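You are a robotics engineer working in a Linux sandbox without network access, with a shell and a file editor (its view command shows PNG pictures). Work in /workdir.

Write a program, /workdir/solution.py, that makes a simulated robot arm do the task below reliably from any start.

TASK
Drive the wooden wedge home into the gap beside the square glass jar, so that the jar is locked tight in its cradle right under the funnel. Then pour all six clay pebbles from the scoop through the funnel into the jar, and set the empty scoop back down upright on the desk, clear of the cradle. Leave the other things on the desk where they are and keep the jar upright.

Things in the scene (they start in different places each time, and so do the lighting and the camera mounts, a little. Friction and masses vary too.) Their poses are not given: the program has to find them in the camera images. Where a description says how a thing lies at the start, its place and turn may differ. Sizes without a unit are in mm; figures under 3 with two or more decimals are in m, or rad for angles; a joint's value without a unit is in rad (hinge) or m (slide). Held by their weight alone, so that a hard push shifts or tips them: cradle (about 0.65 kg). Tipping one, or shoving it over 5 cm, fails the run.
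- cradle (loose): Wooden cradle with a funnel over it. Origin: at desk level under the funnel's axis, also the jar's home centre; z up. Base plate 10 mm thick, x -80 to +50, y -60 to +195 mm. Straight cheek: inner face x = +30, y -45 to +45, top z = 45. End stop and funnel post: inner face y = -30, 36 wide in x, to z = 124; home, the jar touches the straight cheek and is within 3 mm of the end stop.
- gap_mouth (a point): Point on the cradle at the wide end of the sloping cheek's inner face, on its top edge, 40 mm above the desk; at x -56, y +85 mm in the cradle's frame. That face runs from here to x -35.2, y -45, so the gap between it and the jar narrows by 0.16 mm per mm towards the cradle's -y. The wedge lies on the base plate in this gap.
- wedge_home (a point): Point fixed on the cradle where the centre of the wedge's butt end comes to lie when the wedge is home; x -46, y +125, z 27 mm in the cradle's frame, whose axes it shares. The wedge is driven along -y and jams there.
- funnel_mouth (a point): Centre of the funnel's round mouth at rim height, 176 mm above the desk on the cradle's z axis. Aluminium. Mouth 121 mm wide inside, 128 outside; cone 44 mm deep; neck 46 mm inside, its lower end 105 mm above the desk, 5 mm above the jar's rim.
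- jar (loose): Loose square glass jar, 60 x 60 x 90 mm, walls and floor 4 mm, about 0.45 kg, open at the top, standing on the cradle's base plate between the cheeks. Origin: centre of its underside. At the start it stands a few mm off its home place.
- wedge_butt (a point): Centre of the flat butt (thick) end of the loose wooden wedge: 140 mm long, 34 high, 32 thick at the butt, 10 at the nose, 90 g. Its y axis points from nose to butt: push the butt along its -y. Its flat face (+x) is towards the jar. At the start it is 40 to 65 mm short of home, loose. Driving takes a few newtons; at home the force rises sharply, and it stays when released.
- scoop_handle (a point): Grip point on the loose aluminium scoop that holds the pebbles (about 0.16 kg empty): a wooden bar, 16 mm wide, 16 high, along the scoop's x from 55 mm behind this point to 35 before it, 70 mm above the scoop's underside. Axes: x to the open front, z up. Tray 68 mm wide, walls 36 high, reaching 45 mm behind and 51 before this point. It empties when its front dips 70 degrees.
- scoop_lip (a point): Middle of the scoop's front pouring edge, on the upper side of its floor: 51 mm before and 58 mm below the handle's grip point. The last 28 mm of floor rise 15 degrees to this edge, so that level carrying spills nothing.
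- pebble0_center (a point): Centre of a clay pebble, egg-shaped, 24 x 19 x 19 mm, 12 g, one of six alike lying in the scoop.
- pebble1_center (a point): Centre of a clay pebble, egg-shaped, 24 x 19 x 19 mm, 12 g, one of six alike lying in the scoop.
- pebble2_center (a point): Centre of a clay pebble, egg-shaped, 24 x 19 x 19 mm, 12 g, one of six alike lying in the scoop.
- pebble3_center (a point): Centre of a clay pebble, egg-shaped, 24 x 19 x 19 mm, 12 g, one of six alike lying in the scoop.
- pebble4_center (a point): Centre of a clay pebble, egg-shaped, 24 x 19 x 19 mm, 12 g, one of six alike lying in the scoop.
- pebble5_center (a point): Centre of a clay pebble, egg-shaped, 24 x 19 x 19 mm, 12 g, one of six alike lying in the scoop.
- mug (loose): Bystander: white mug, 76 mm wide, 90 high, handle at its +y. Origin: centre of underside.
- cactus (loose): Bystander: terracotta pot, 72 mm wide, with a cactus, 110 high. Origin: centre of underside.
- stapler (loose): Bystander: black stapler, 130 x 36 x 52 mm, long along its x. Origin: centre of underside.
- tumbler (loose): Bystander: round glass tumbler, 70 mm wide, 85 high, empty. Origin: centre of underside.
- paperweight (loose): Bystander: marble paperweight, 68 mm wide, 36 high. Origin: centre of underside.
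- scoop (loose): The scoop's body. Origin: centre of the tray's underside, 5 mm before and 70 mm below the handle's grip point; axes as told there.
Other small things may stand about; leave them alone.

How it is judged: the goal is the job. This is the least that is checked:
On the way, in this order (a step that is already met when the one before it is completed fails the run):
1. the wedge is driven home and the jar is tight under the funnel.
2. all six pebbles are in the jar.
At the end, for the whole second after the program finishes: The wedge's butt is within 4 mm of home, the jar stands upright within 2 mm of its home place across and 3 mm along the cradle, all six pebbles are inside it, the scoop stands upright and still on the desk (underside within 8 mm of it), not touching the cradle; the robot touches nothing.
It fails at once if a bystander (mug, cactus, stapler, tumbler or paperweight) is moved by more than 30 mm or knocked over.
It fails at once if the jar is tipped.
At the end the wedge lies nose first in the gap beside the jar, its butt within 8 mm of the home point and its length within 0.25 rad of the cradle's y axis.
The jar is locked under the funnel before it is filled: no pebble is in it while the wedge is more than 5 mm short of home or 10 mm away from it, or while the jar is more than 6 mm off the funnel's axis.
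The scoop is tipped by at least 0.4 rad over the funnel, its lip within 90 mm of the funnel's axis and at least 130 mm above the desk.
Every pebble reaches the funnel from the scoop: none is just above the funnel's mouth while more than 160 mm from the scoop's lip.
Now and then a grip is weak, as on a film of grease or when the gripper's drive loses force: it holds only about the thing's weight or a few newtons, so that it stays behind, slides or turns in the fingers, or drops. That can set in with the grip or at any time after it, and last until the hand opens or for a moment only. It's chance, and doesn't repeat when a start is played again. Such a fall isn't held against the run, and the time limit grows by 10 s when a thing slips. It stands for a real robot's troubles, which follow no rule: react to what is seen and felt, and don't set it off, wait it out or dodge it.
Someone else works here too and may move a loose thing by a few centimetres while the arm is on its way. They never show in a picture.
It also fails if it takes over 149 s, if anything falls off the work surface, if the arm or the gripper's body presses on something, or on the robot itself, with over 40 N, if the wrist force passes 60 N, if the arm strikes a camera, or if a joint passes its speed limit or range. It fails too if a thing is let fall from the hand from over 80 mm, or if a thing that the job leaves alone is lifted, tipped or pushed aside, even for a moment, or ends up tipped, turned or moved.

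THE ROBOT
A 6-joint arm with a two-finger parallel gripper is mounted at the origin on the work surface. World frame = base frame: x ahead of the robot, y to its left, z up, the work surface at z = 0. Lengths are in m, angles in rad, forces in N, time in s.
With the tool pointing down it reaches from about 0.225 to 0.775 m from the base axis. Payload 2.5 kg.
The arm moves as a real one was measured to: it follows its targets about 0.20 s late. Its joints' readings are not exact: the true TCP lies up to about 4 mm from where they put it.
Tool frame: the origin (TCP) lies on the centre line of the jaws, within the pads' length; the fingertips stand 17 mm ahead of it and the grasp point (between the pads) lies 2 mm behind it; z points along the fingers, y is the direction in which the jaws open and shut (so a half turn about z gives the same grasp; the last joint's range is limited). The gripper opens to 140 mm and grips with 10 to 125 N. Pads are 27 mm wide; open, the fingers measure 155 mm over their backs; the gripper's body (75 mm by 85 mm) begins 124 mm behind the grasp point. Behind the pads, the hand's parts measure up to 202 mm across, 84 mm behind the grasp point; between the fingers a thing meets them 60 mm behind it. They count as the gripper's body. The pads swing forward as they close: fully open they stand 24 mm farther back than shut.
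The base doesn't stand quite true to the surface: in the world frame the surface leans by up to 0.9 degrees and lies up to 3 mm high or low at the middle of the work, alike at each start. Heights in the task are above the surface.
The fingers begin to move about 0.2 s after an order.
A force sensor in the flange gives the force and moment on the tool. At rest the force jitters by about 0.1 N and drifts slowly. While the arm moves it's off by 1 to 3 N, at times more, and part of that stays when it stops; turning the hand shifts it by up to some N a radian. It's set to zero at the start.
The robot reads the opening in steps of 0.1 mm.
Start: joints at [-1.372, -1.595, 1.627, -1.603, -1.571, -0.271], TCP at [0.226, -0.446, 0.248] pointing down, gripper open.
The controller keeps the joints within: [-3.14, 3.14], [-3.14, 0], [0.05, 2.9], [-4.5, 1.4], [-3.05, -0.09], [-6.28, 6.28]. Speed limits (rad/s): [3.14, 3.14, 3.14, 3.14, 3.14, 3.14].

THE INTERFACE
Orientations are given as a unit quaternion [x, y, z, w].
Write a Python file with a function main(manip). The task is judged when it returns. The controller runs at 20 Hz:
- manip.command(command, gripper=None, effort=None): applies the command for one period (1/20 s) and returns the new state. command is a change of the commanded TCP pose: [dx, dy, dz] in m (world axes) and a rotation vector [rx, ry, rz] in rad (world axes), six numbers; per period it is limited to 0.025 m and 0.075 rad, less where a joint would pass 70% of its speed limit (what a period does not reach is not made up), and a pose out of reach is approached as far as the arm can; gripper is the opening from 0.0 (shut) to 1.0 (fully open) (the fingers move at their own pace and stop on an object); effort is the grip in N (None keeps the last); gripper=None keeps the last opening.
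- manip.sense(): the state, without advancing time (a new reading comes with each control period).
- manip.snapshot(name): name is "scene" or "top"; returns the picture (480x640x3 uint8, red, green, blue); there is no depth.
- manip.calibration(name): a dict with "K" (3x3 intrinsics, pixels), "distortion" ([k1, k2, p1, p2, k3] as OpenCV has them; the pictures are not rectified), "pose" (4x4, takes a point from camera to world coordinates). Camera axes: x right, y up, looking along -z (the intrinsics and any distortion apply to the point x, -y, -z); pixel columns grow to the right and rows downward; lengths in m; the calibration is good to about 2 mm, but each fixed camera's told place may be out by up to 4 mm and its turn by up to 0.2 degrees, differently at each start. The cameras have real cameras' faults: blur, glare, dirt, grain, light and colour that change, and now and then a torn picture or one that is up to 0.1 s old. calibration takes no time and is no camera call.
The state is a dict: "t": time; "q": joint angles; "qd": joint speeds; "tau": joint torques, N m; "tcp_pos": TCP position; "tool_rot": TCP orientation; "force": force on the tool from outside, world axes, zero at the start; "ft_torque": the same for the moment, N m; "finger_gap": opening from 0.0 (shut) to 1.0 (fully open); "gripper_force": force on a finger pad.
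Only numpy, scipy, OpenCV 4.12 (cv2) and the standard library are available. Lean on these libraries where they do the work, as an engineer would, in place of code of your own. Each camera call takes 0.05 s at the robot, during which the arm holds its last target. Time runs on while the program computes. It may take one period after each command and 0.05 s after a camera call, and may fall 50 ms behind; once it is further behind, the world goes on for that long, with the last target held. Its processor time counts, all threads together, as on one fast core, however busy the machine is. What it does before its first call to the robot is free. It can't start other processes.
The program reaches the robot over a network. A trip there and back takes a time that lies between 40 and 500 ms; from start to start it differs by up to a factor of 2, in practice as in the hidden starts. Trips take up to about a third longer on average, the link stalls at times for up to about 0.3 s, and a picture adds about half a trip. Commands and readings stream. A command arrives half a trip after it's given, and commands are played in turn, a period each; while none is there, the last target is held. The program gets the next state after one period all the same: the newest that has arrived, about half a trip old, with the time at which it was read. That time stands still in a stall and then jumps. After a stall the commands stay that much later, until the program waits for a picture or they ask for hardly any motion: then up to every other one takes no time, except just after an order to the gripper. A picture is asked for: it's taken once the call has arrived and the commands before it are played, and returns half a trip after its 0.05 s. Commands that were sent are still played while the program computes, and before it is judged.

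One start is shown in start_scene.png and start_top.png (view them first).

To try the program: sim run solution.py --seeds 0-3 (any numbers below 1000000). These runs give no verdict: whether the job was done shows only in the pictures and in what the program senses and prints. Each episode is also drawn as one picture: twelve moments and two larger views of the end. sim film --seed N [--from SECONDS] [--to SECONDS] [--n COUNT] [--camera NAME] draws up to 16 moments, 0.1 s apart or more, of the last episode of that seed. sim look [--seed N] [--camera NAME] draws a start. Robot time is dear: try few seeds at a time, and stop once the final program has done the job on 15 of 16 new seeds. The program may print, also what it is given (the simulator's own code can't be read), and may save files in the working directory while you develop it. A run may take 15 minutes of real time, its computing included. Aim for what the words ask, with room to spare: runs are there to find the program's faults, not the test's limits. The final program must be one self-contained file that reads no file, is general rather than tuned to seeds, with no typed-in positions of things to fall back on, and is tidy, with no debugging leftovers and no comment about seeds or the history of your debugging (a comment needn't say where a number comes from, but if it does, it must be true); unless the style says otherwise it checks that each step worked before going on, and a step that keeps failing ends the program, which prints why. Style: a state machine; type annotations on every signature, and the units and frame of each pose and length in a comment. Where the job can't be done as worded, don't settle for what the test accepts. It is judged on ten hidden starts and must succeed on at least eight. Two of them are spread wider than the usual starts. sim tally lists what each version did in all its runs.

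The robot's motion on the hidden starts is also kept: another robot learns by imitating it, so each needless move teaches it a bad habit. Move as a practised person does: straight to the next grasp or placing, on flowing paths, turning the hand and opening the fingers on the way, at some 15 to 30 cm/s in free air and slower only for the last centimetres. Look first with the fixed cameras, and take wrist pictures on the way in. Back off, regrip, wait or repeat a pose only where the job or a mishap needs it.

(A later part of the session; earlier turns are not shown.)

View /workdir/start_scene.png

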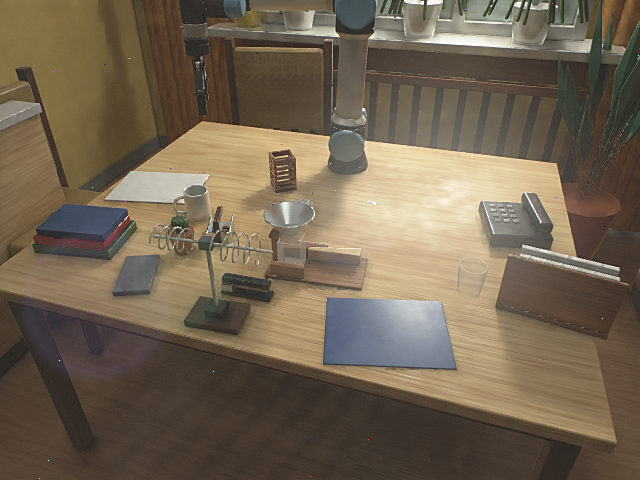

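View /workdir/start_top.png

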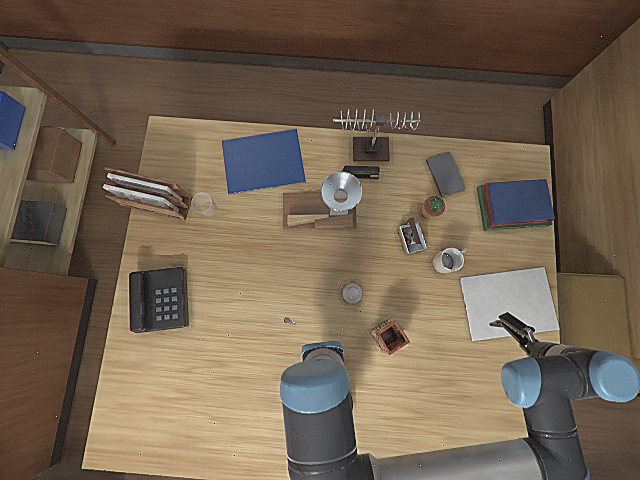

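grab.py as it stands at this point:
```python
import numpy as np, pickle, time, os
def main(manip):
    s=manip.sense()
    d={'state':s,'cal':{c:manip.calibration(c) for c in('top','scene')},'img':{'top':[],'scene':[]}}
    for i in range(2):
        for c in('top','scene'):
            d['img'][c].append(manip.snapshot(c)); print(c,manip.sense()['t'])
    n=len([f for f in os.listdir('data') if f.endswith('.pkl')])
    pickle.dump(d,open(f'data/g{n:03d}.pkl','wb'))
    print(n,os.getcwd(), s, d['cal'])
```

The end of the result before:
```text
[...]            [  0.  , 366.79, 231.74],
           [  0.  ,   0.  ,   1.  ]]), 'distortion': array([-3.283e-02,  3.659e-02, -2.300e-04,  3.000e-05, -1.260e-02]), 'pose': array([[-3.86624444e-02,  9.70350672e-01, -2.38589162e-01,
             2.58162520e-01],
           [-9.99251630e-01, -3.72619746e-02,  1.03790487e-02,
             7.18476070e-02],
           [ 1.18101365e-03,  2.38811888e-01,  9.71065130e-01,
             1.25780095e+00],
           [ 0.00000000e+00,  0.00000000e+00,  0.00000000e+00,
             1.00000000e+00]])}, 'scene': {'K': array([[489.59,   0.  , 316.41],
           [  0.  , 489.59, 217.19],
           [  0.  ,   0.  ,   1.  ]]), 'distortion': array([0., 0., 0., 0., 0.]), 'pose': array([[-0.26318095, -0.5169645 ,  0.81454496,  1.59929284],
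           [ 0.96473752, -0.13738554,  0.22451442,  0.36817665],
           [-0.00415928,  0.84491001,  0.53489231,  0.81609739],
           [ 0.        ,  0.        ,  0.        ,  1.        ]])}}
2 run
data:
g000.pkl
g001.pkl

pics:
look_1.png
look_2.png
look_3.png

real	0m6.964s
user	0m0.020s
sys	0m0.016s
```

```bash
cd /workdir; mv data/g001.pkl data/s0.pkl; mv data/g000.pkl data/s1.pkl; cat > grab.py <<'E'
import pickle
def main(manip):
    d={'state':manip.sense(),'cal':{c:manip.calibration(c) for c in('top','scene')},'img':{c:[manip.snapshot(c)] for c in ('top','scene')}}
    n='%d'%int(d['cal']['top']['pose'][0,3]*1e8)
    pickle.dump(d,open(f'data/t{n}.pkl','wb'))
    print('file',n,manip.sense()['t'])
E
sim run grab.py --seeds 2-31 > log; cat > ren.py <<'E'
import re,os
for s,n in re.findall(r'seed (\d+):.*?file (\d+)',open('log').read(),re.S):
    os.rename(f'data/t{n}.pkl',f'data/s{s}.pkl')
E
python3 ren.py; grep file log | awk '{print $3}' | xargs
cat > mont.py <<'E'
import pickle,cv2,numpy as np
for c in('top','scene'):
  for k in range(2):
    ims=[]
    for s in range(k*16,k*16+16):
        im=pickle.load(open(f'data/s{s}.pkl','rb'))['img'][c][0][:,:,::-1]
        im=(im[80:400,80:560] if c=='top' else im[100:420,80:560]).copy()
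        cv2.putText(im,str(s),(5,20),0,.7,(0,255,255),2); ims.append(im)
    cv2.imwrite(f'm_{c}{k}.png',cv2.vconcat([cv2.hconcat(ims[i*4:i*4+4]) for i in range(4)]))
E
python3 mont.py
```

View /workdir/m_top0.png

View /workdir/m_top1.png

View /workdir/m_scene0.png

```text
1.2667 1.25 0.85 1.2583 0.95 0.8917 0.9917 1.1333 1.4 1.4167 1.2 0.9417 0.9 1.3583 1.0667 0.8 0.9583 1.3417 1.0917 0.825 1.3 1.0583 0.975 1.3917 1.225 1.2083 0.9 1.0417 1.3667 0.9583
```

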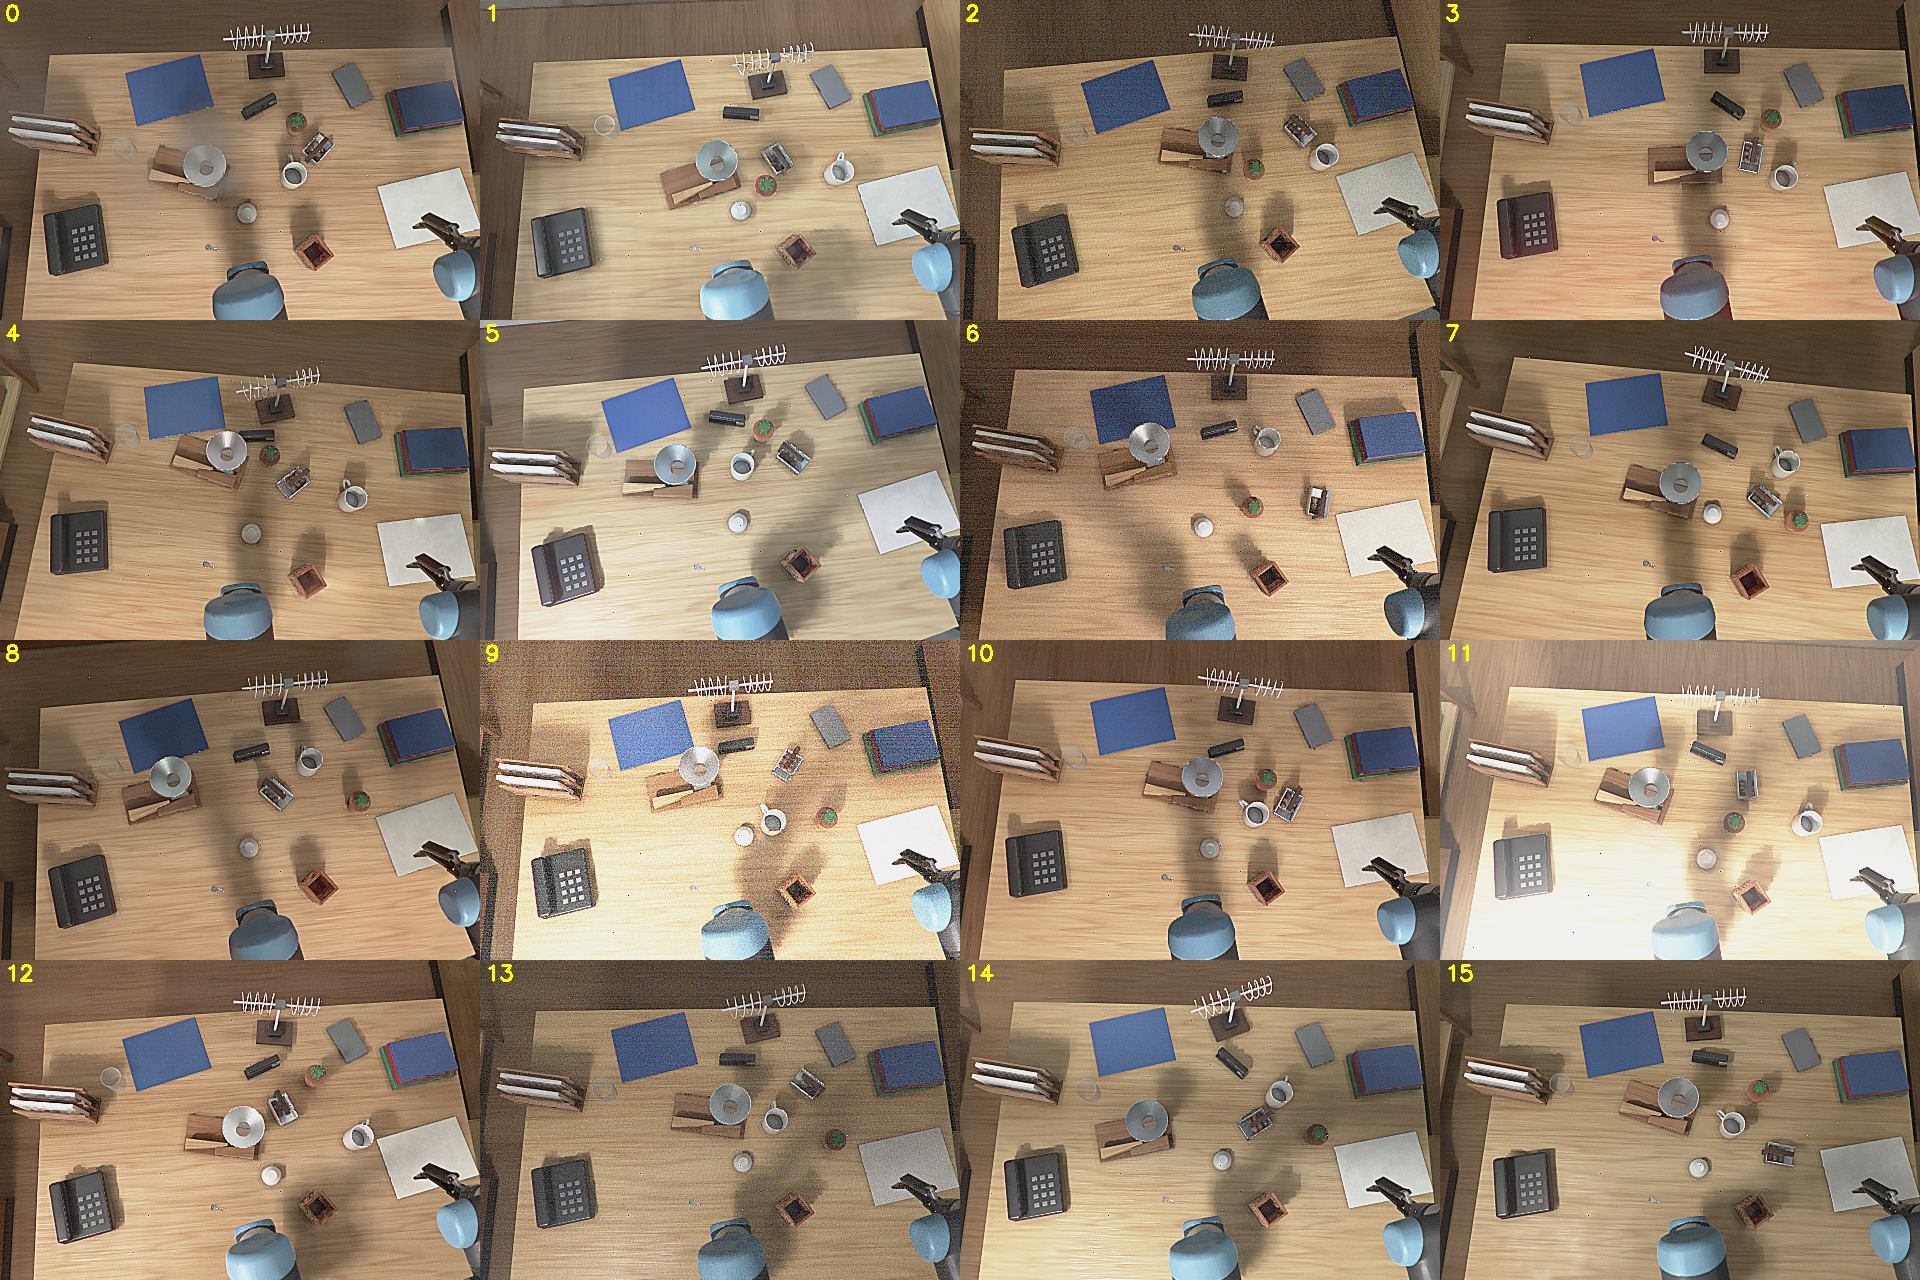

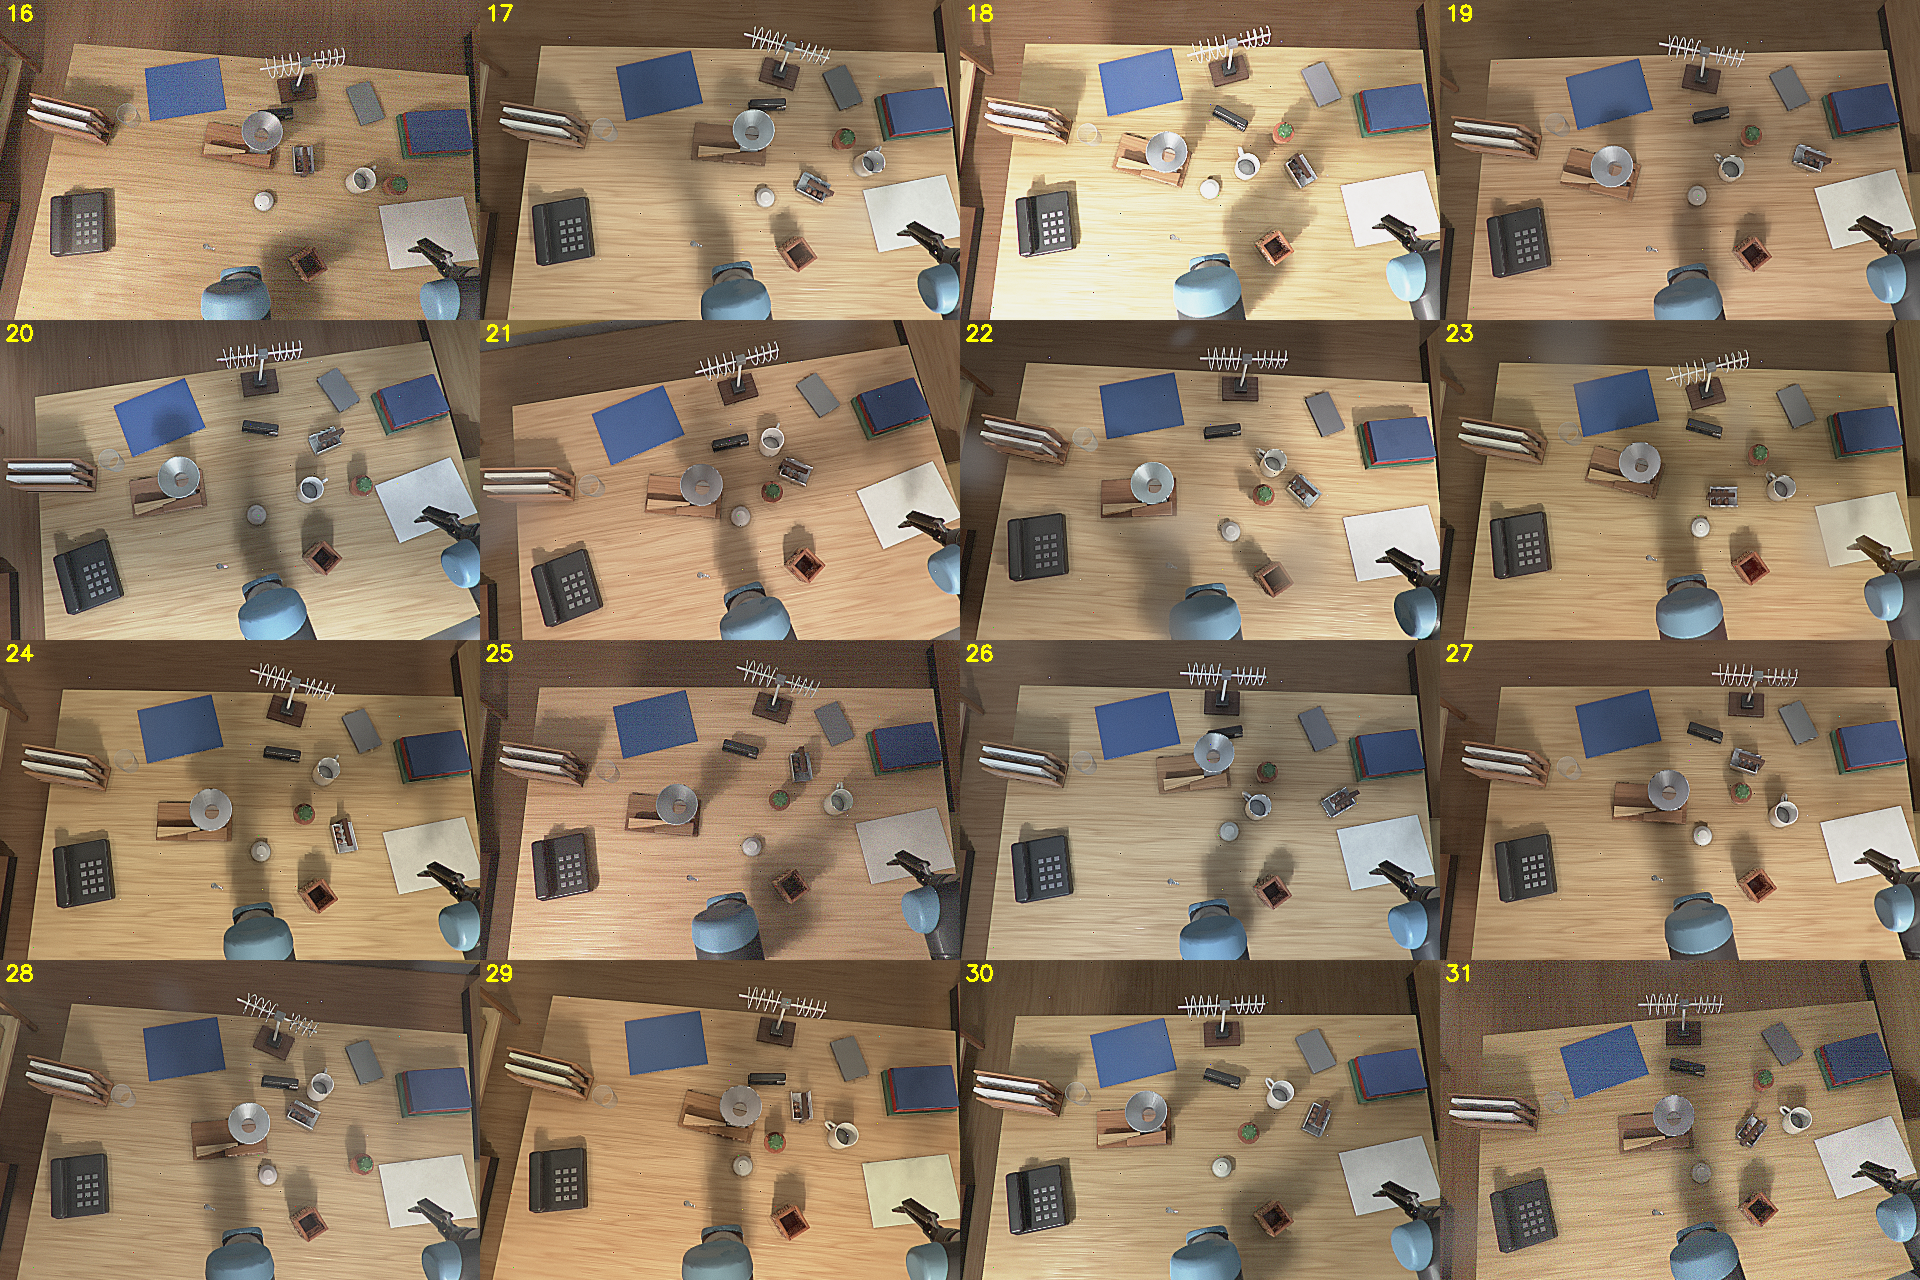

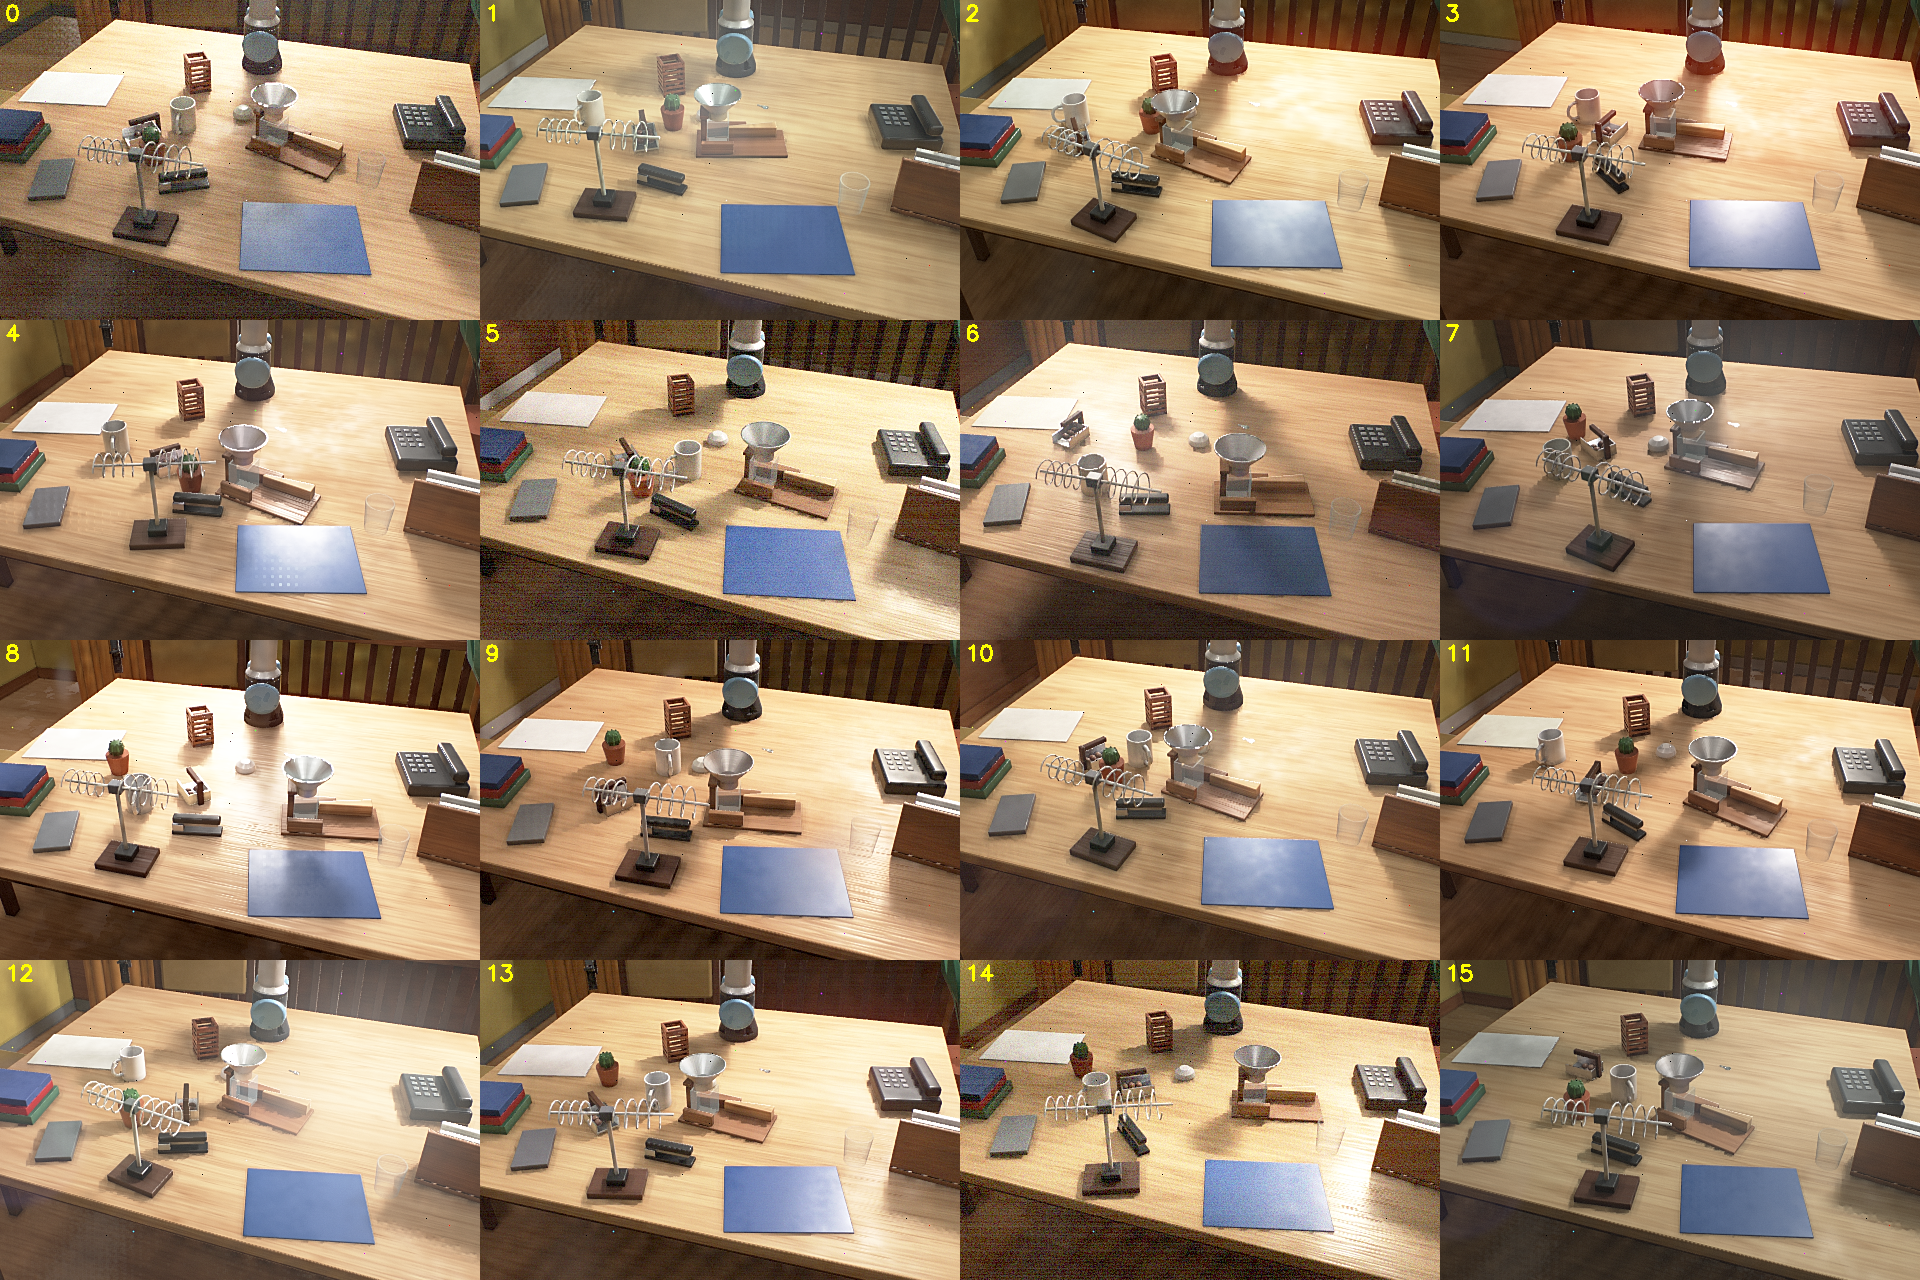

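```bash
cd /workdir; cat > ut.py <<'E'
import pickle,cv2,numpy as np
def load(s): return pickle.load(open(f'data/s{s}.pkl','rb'))
def proj(cal,P):
    P=np.asarray(P,float);T=cal['pose'];c=(P-T[:3,3])@T[:3,:3];x=c[...,0]/-c[...,2];y=c[...,1]/c[...,2]
    k1,k2,p1,p2,k3=cal['distortion'];r=x*x+y*y;f=1+r*(k1+r*(k2+r*k3));K=cal['K']
    return np.stack([K[0,0]*(x*f+2*p1*x*y+p2*(r+2*x*x))+K[0,2],K[1,1]*(y*f+p1*(r+2*y*y)+2*p2*x*y)+K[1,2]],-1)
def rect(d,c,z,x0,x1,y0,y1,r):
    X,Y=np.meshgrid(np.arange(x1,x0,-r),np.arange(y1,y0,-r),indexing='ij')
    uv=proj(d['cal'][c],np.stack([X,Y,X*0+z],-1)).astype('f4')
    return cv2.remap(d['img'][c][0],uv[...,0],uv[...,1],cv2.INTER_CUBIC)[:,:,::-1].copy()
def tile(ims,n):
    ims=list(ims)
    while len(ims)%n: ims.append(ims[0]*0)
    return cv2.vconcat([cv2.hconcat(ims[i:i+n]) for i in range(0,len(ims),n)])
E
python3 -c "
from ut import *
ims=[]
for s in [3,6,8,15,23,14]:
    im=rect(load(s),'top',.035,.3,.8,-.5,.4,.001)
    for x in np.arange(3,9): cv2.putText(im,str(x/10),(0,800-x*100),0,.4,(0,0,255))
    for y in np.arange(-5,4): cv2.putText(im,'|'+str(y/10),(400-y*100,495),0,.4,(0,0,255))
    ims.append(im)
cv2.imwrite('z.png',tile(ims,2))"
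```

View /workdir/z.png

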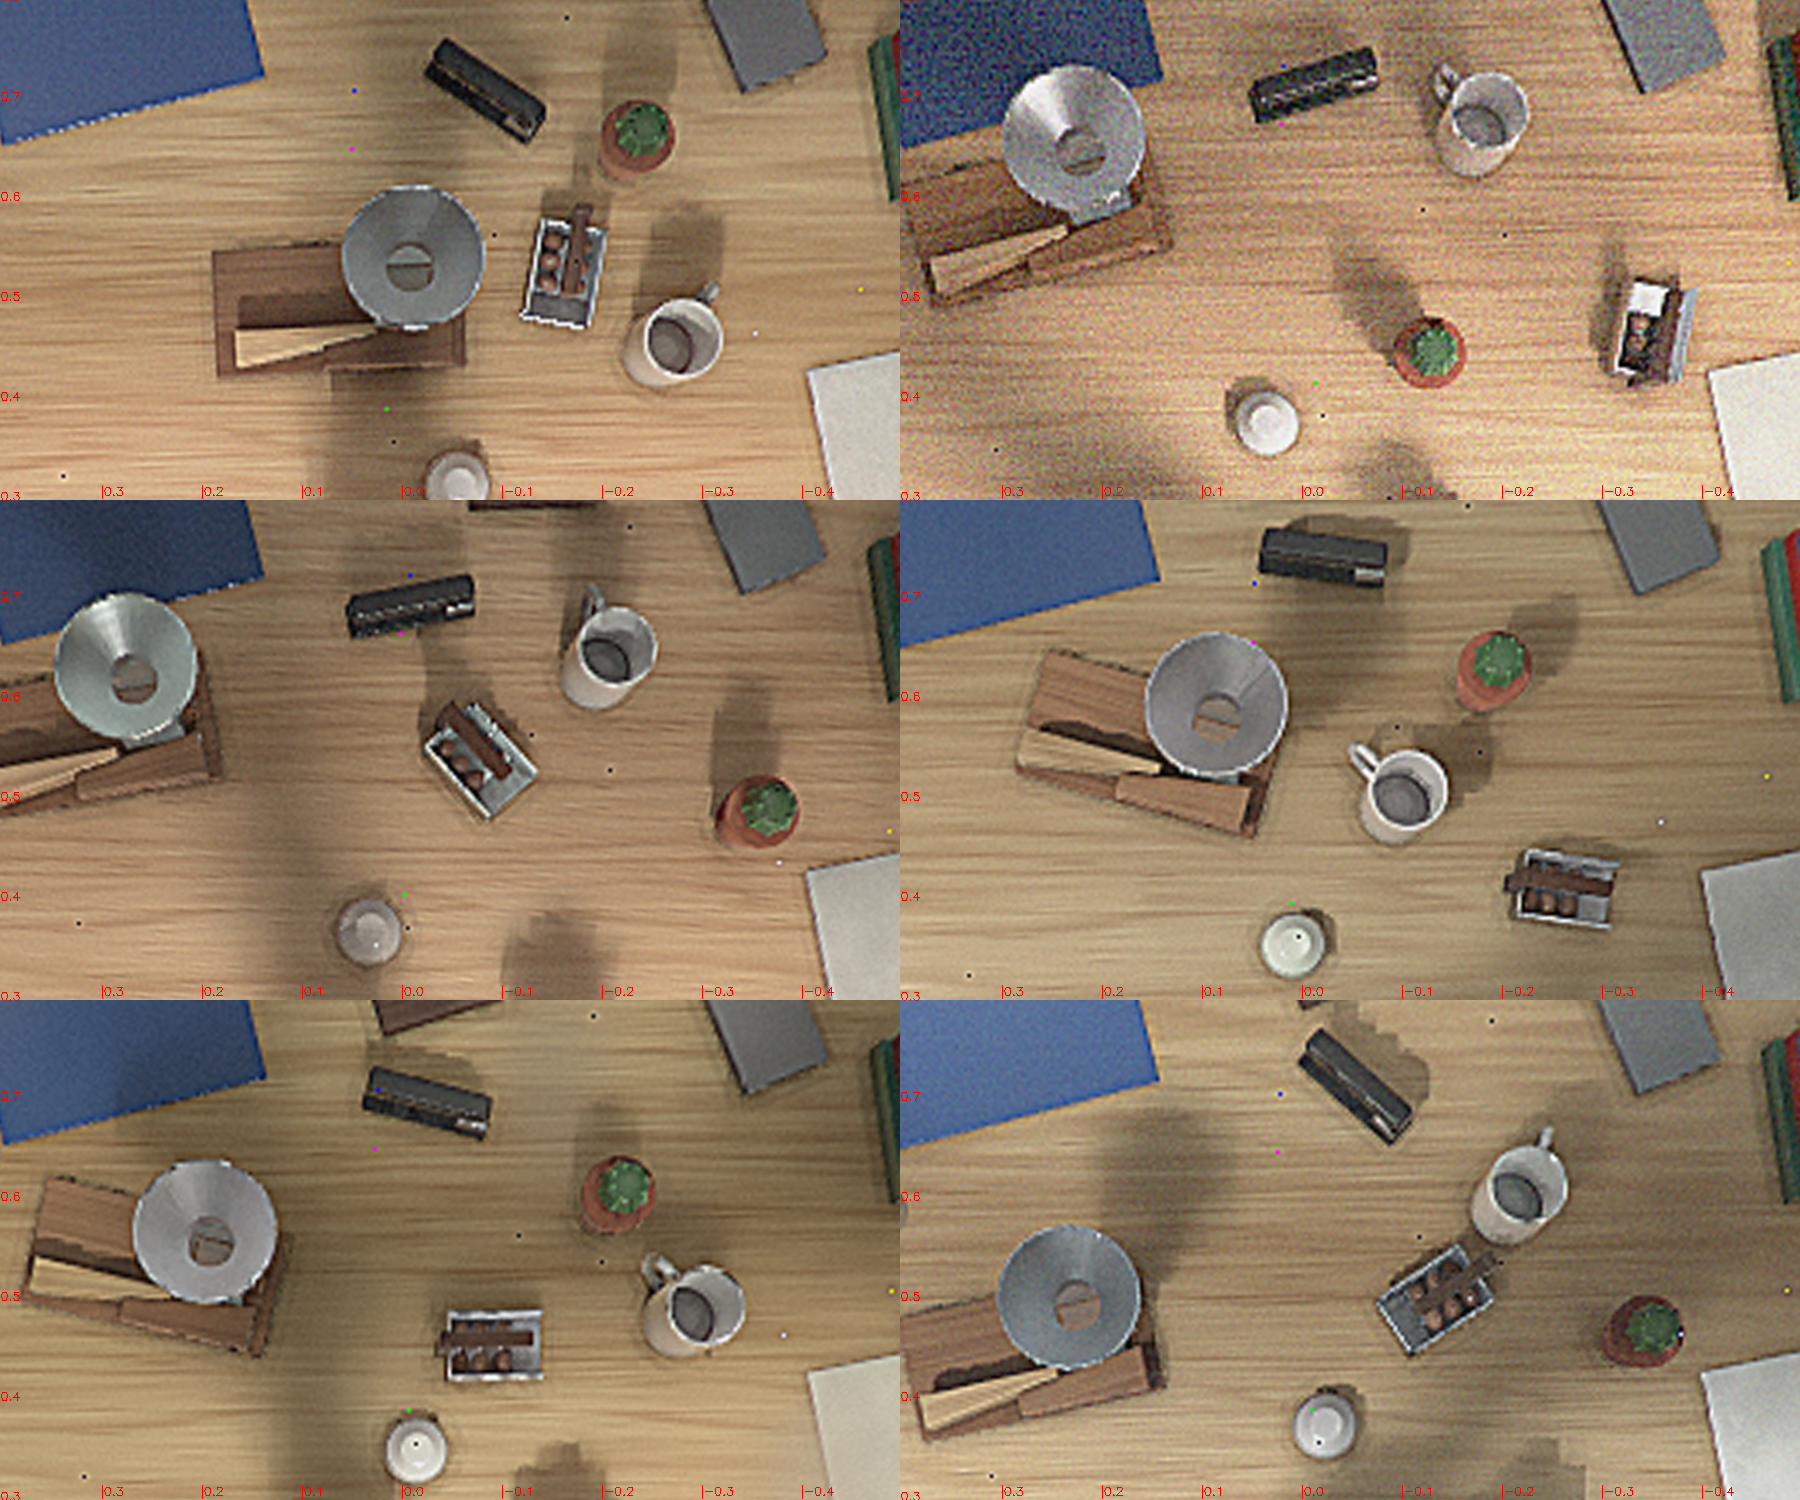

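```bash
cd /workdir; python3 -c "
from ut import *
ims=[]
for s,p in [(3,(.525,-.16)),(6,(.46,-.345)),(8,(.535,-.075)),(15,(.405,-.26)),(23,(.45,-.09)),(14,(.495,-.135))]:
  d=load(s)
  for c in('top','scene'):
    u,v=proj(d['cal'][c],[*p,.04]).astype(int)
    ims.append(cv2.resize(d['img'][c][0][v-30:v+30,u-30:u+30,::-1],None,fx=7.5,fy=7.5,interpolation=cv2.INTER_CUBIC))
cv2.imwrite('z.png',tile(ims,4))
ims=[]
for s,p in [(3,(.5,.07)),(8,(.55,.3)),(15,(.54,.15))]:
  d=load(s)
  for c in('top','scene'):
    u,v=proj(d['cal'][c],[*p,.07]).astype(int)
    ims.append(cv2.resize(d['img'][c][0][v-50:v+50,u-70:u+70,::-1],None,fx=6,fy=6,interpolation=cv2.INTER_CUBIC))
cv2.imwrite('z2.png',tile(ims,2))
from scipy.spatial.transform import Rotation as R
q=d['state']['q']
for nm,D,A in(('ur5',[.089159,0,0,.10915,.09465,.0823],[0,-.425,-.39225,0,0,0]),('ur5e',[.1625,0,0,.1333,.0997,.0996],[0,-.425,-.3922,0,0,0])):
  T=np.diag([-1.,-1,1,1])
  for t,dd,a,al in zip(q,D,A,[np.pi/2,0,0,np.pi/2,-np.pi/2,0]):
    c,s,ca,sa=np.cos(t),np.sin(t),np.cos(al),np.sin(al)
    T=T@np.array([[c,-s*ca,s*sa,a*c],[s,c*ca,-c*sa,a*s],[0,sa,ca,dd],[0,0,0,1]])
  print(nm,T.round(4))
print(d['state']['tcp_pos'],R.from_quat(d['state']['tool_rot']).as_matrix().round(4))
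"
```

View /workdir/z.png

View /workdir/z2.png

```text
ur5 [[-0.8917 -0.4527 -0.      0.201 ]
 [-0.4527  0.8917 -0.     -0.4457]
 [ 0.     -0.     -1.      0.4189]
 [ 0.      0.      0.      1.    ]]
ur5e [[-0.8917 -0.4527 -0.      0.2257]
 [-0.4527  0.8917 -0.     -0.4459]
 [ 0.     -0.     -1.      0.475 ]
 [ 0.      0.      0.      1.    ]]
[ 0.22635674 -0.44583746  0.24819886] [[ 0.4527 -0.8917 -0.    ]
 [-0.8917 -0.4527 -0.    ]
 [ 0.      0.     -1.    ]]
```

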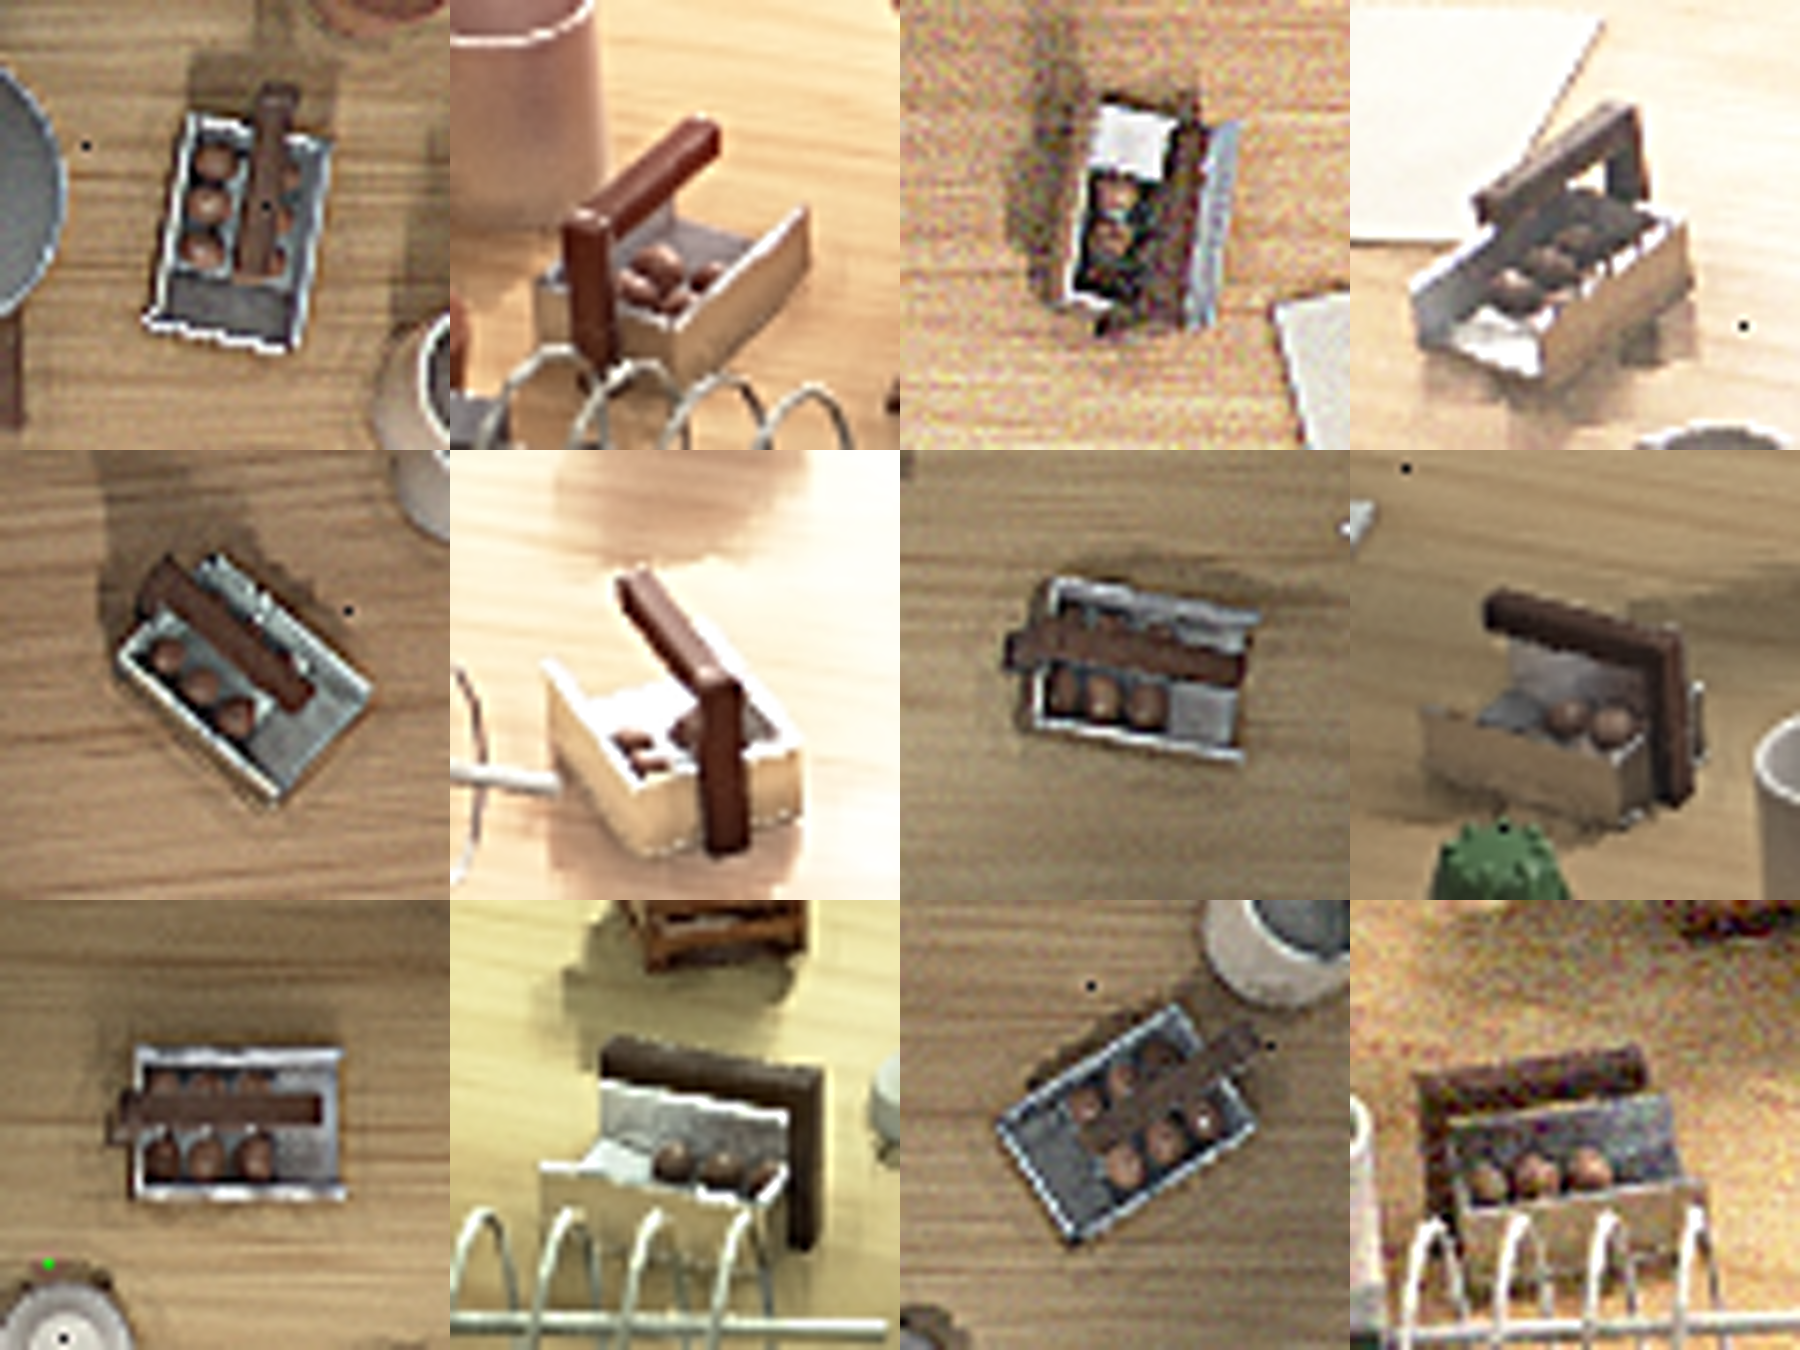

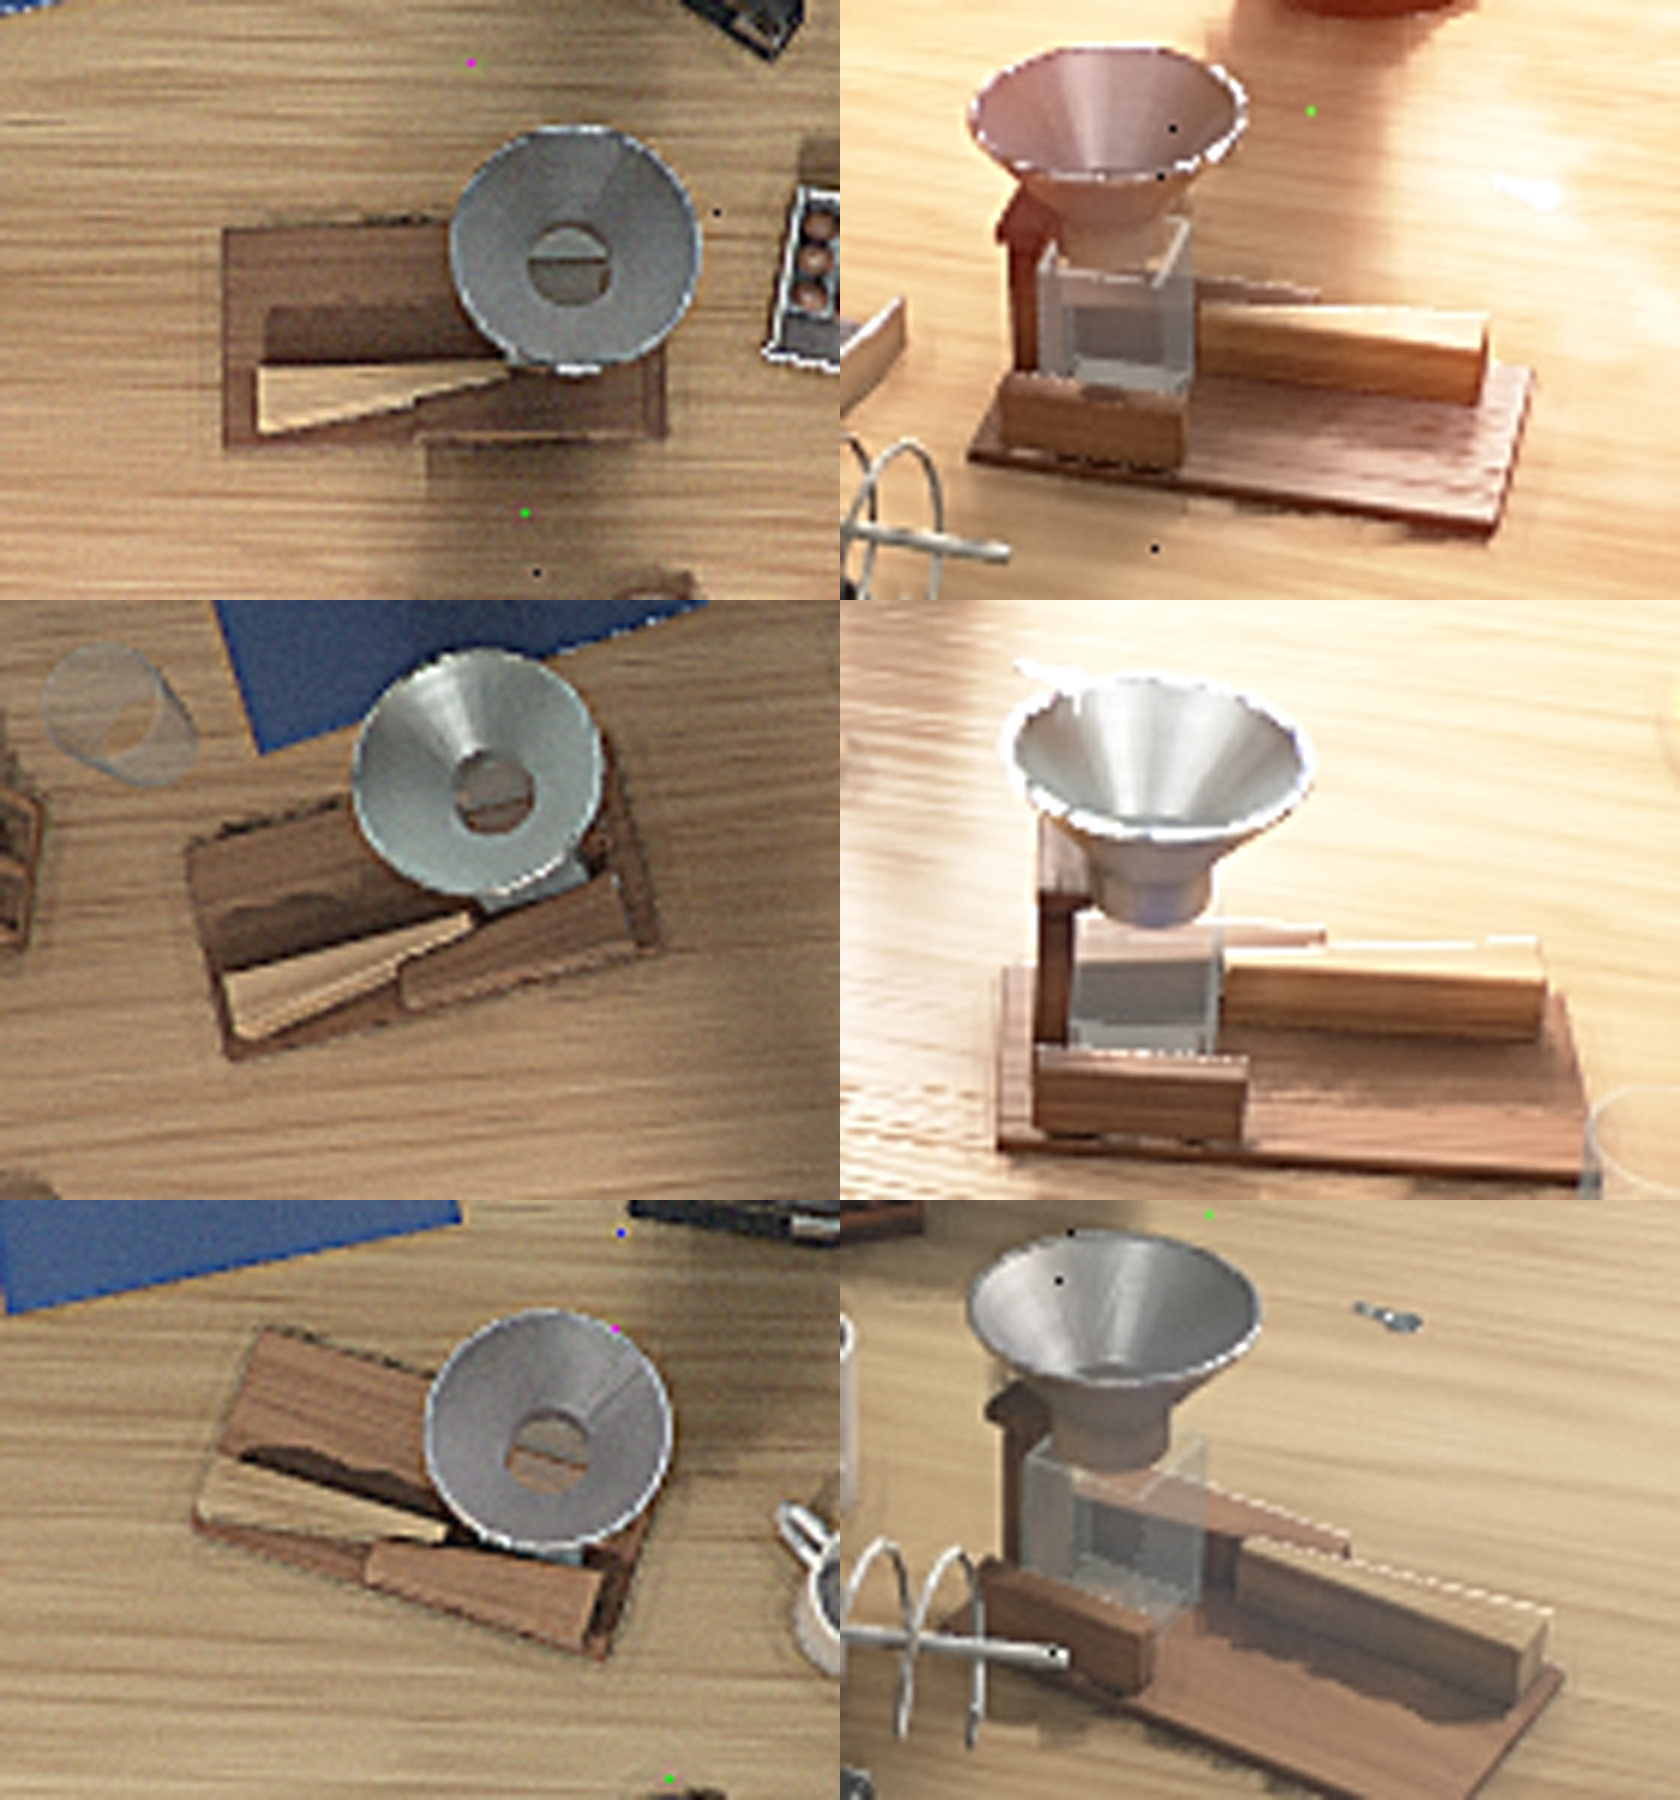

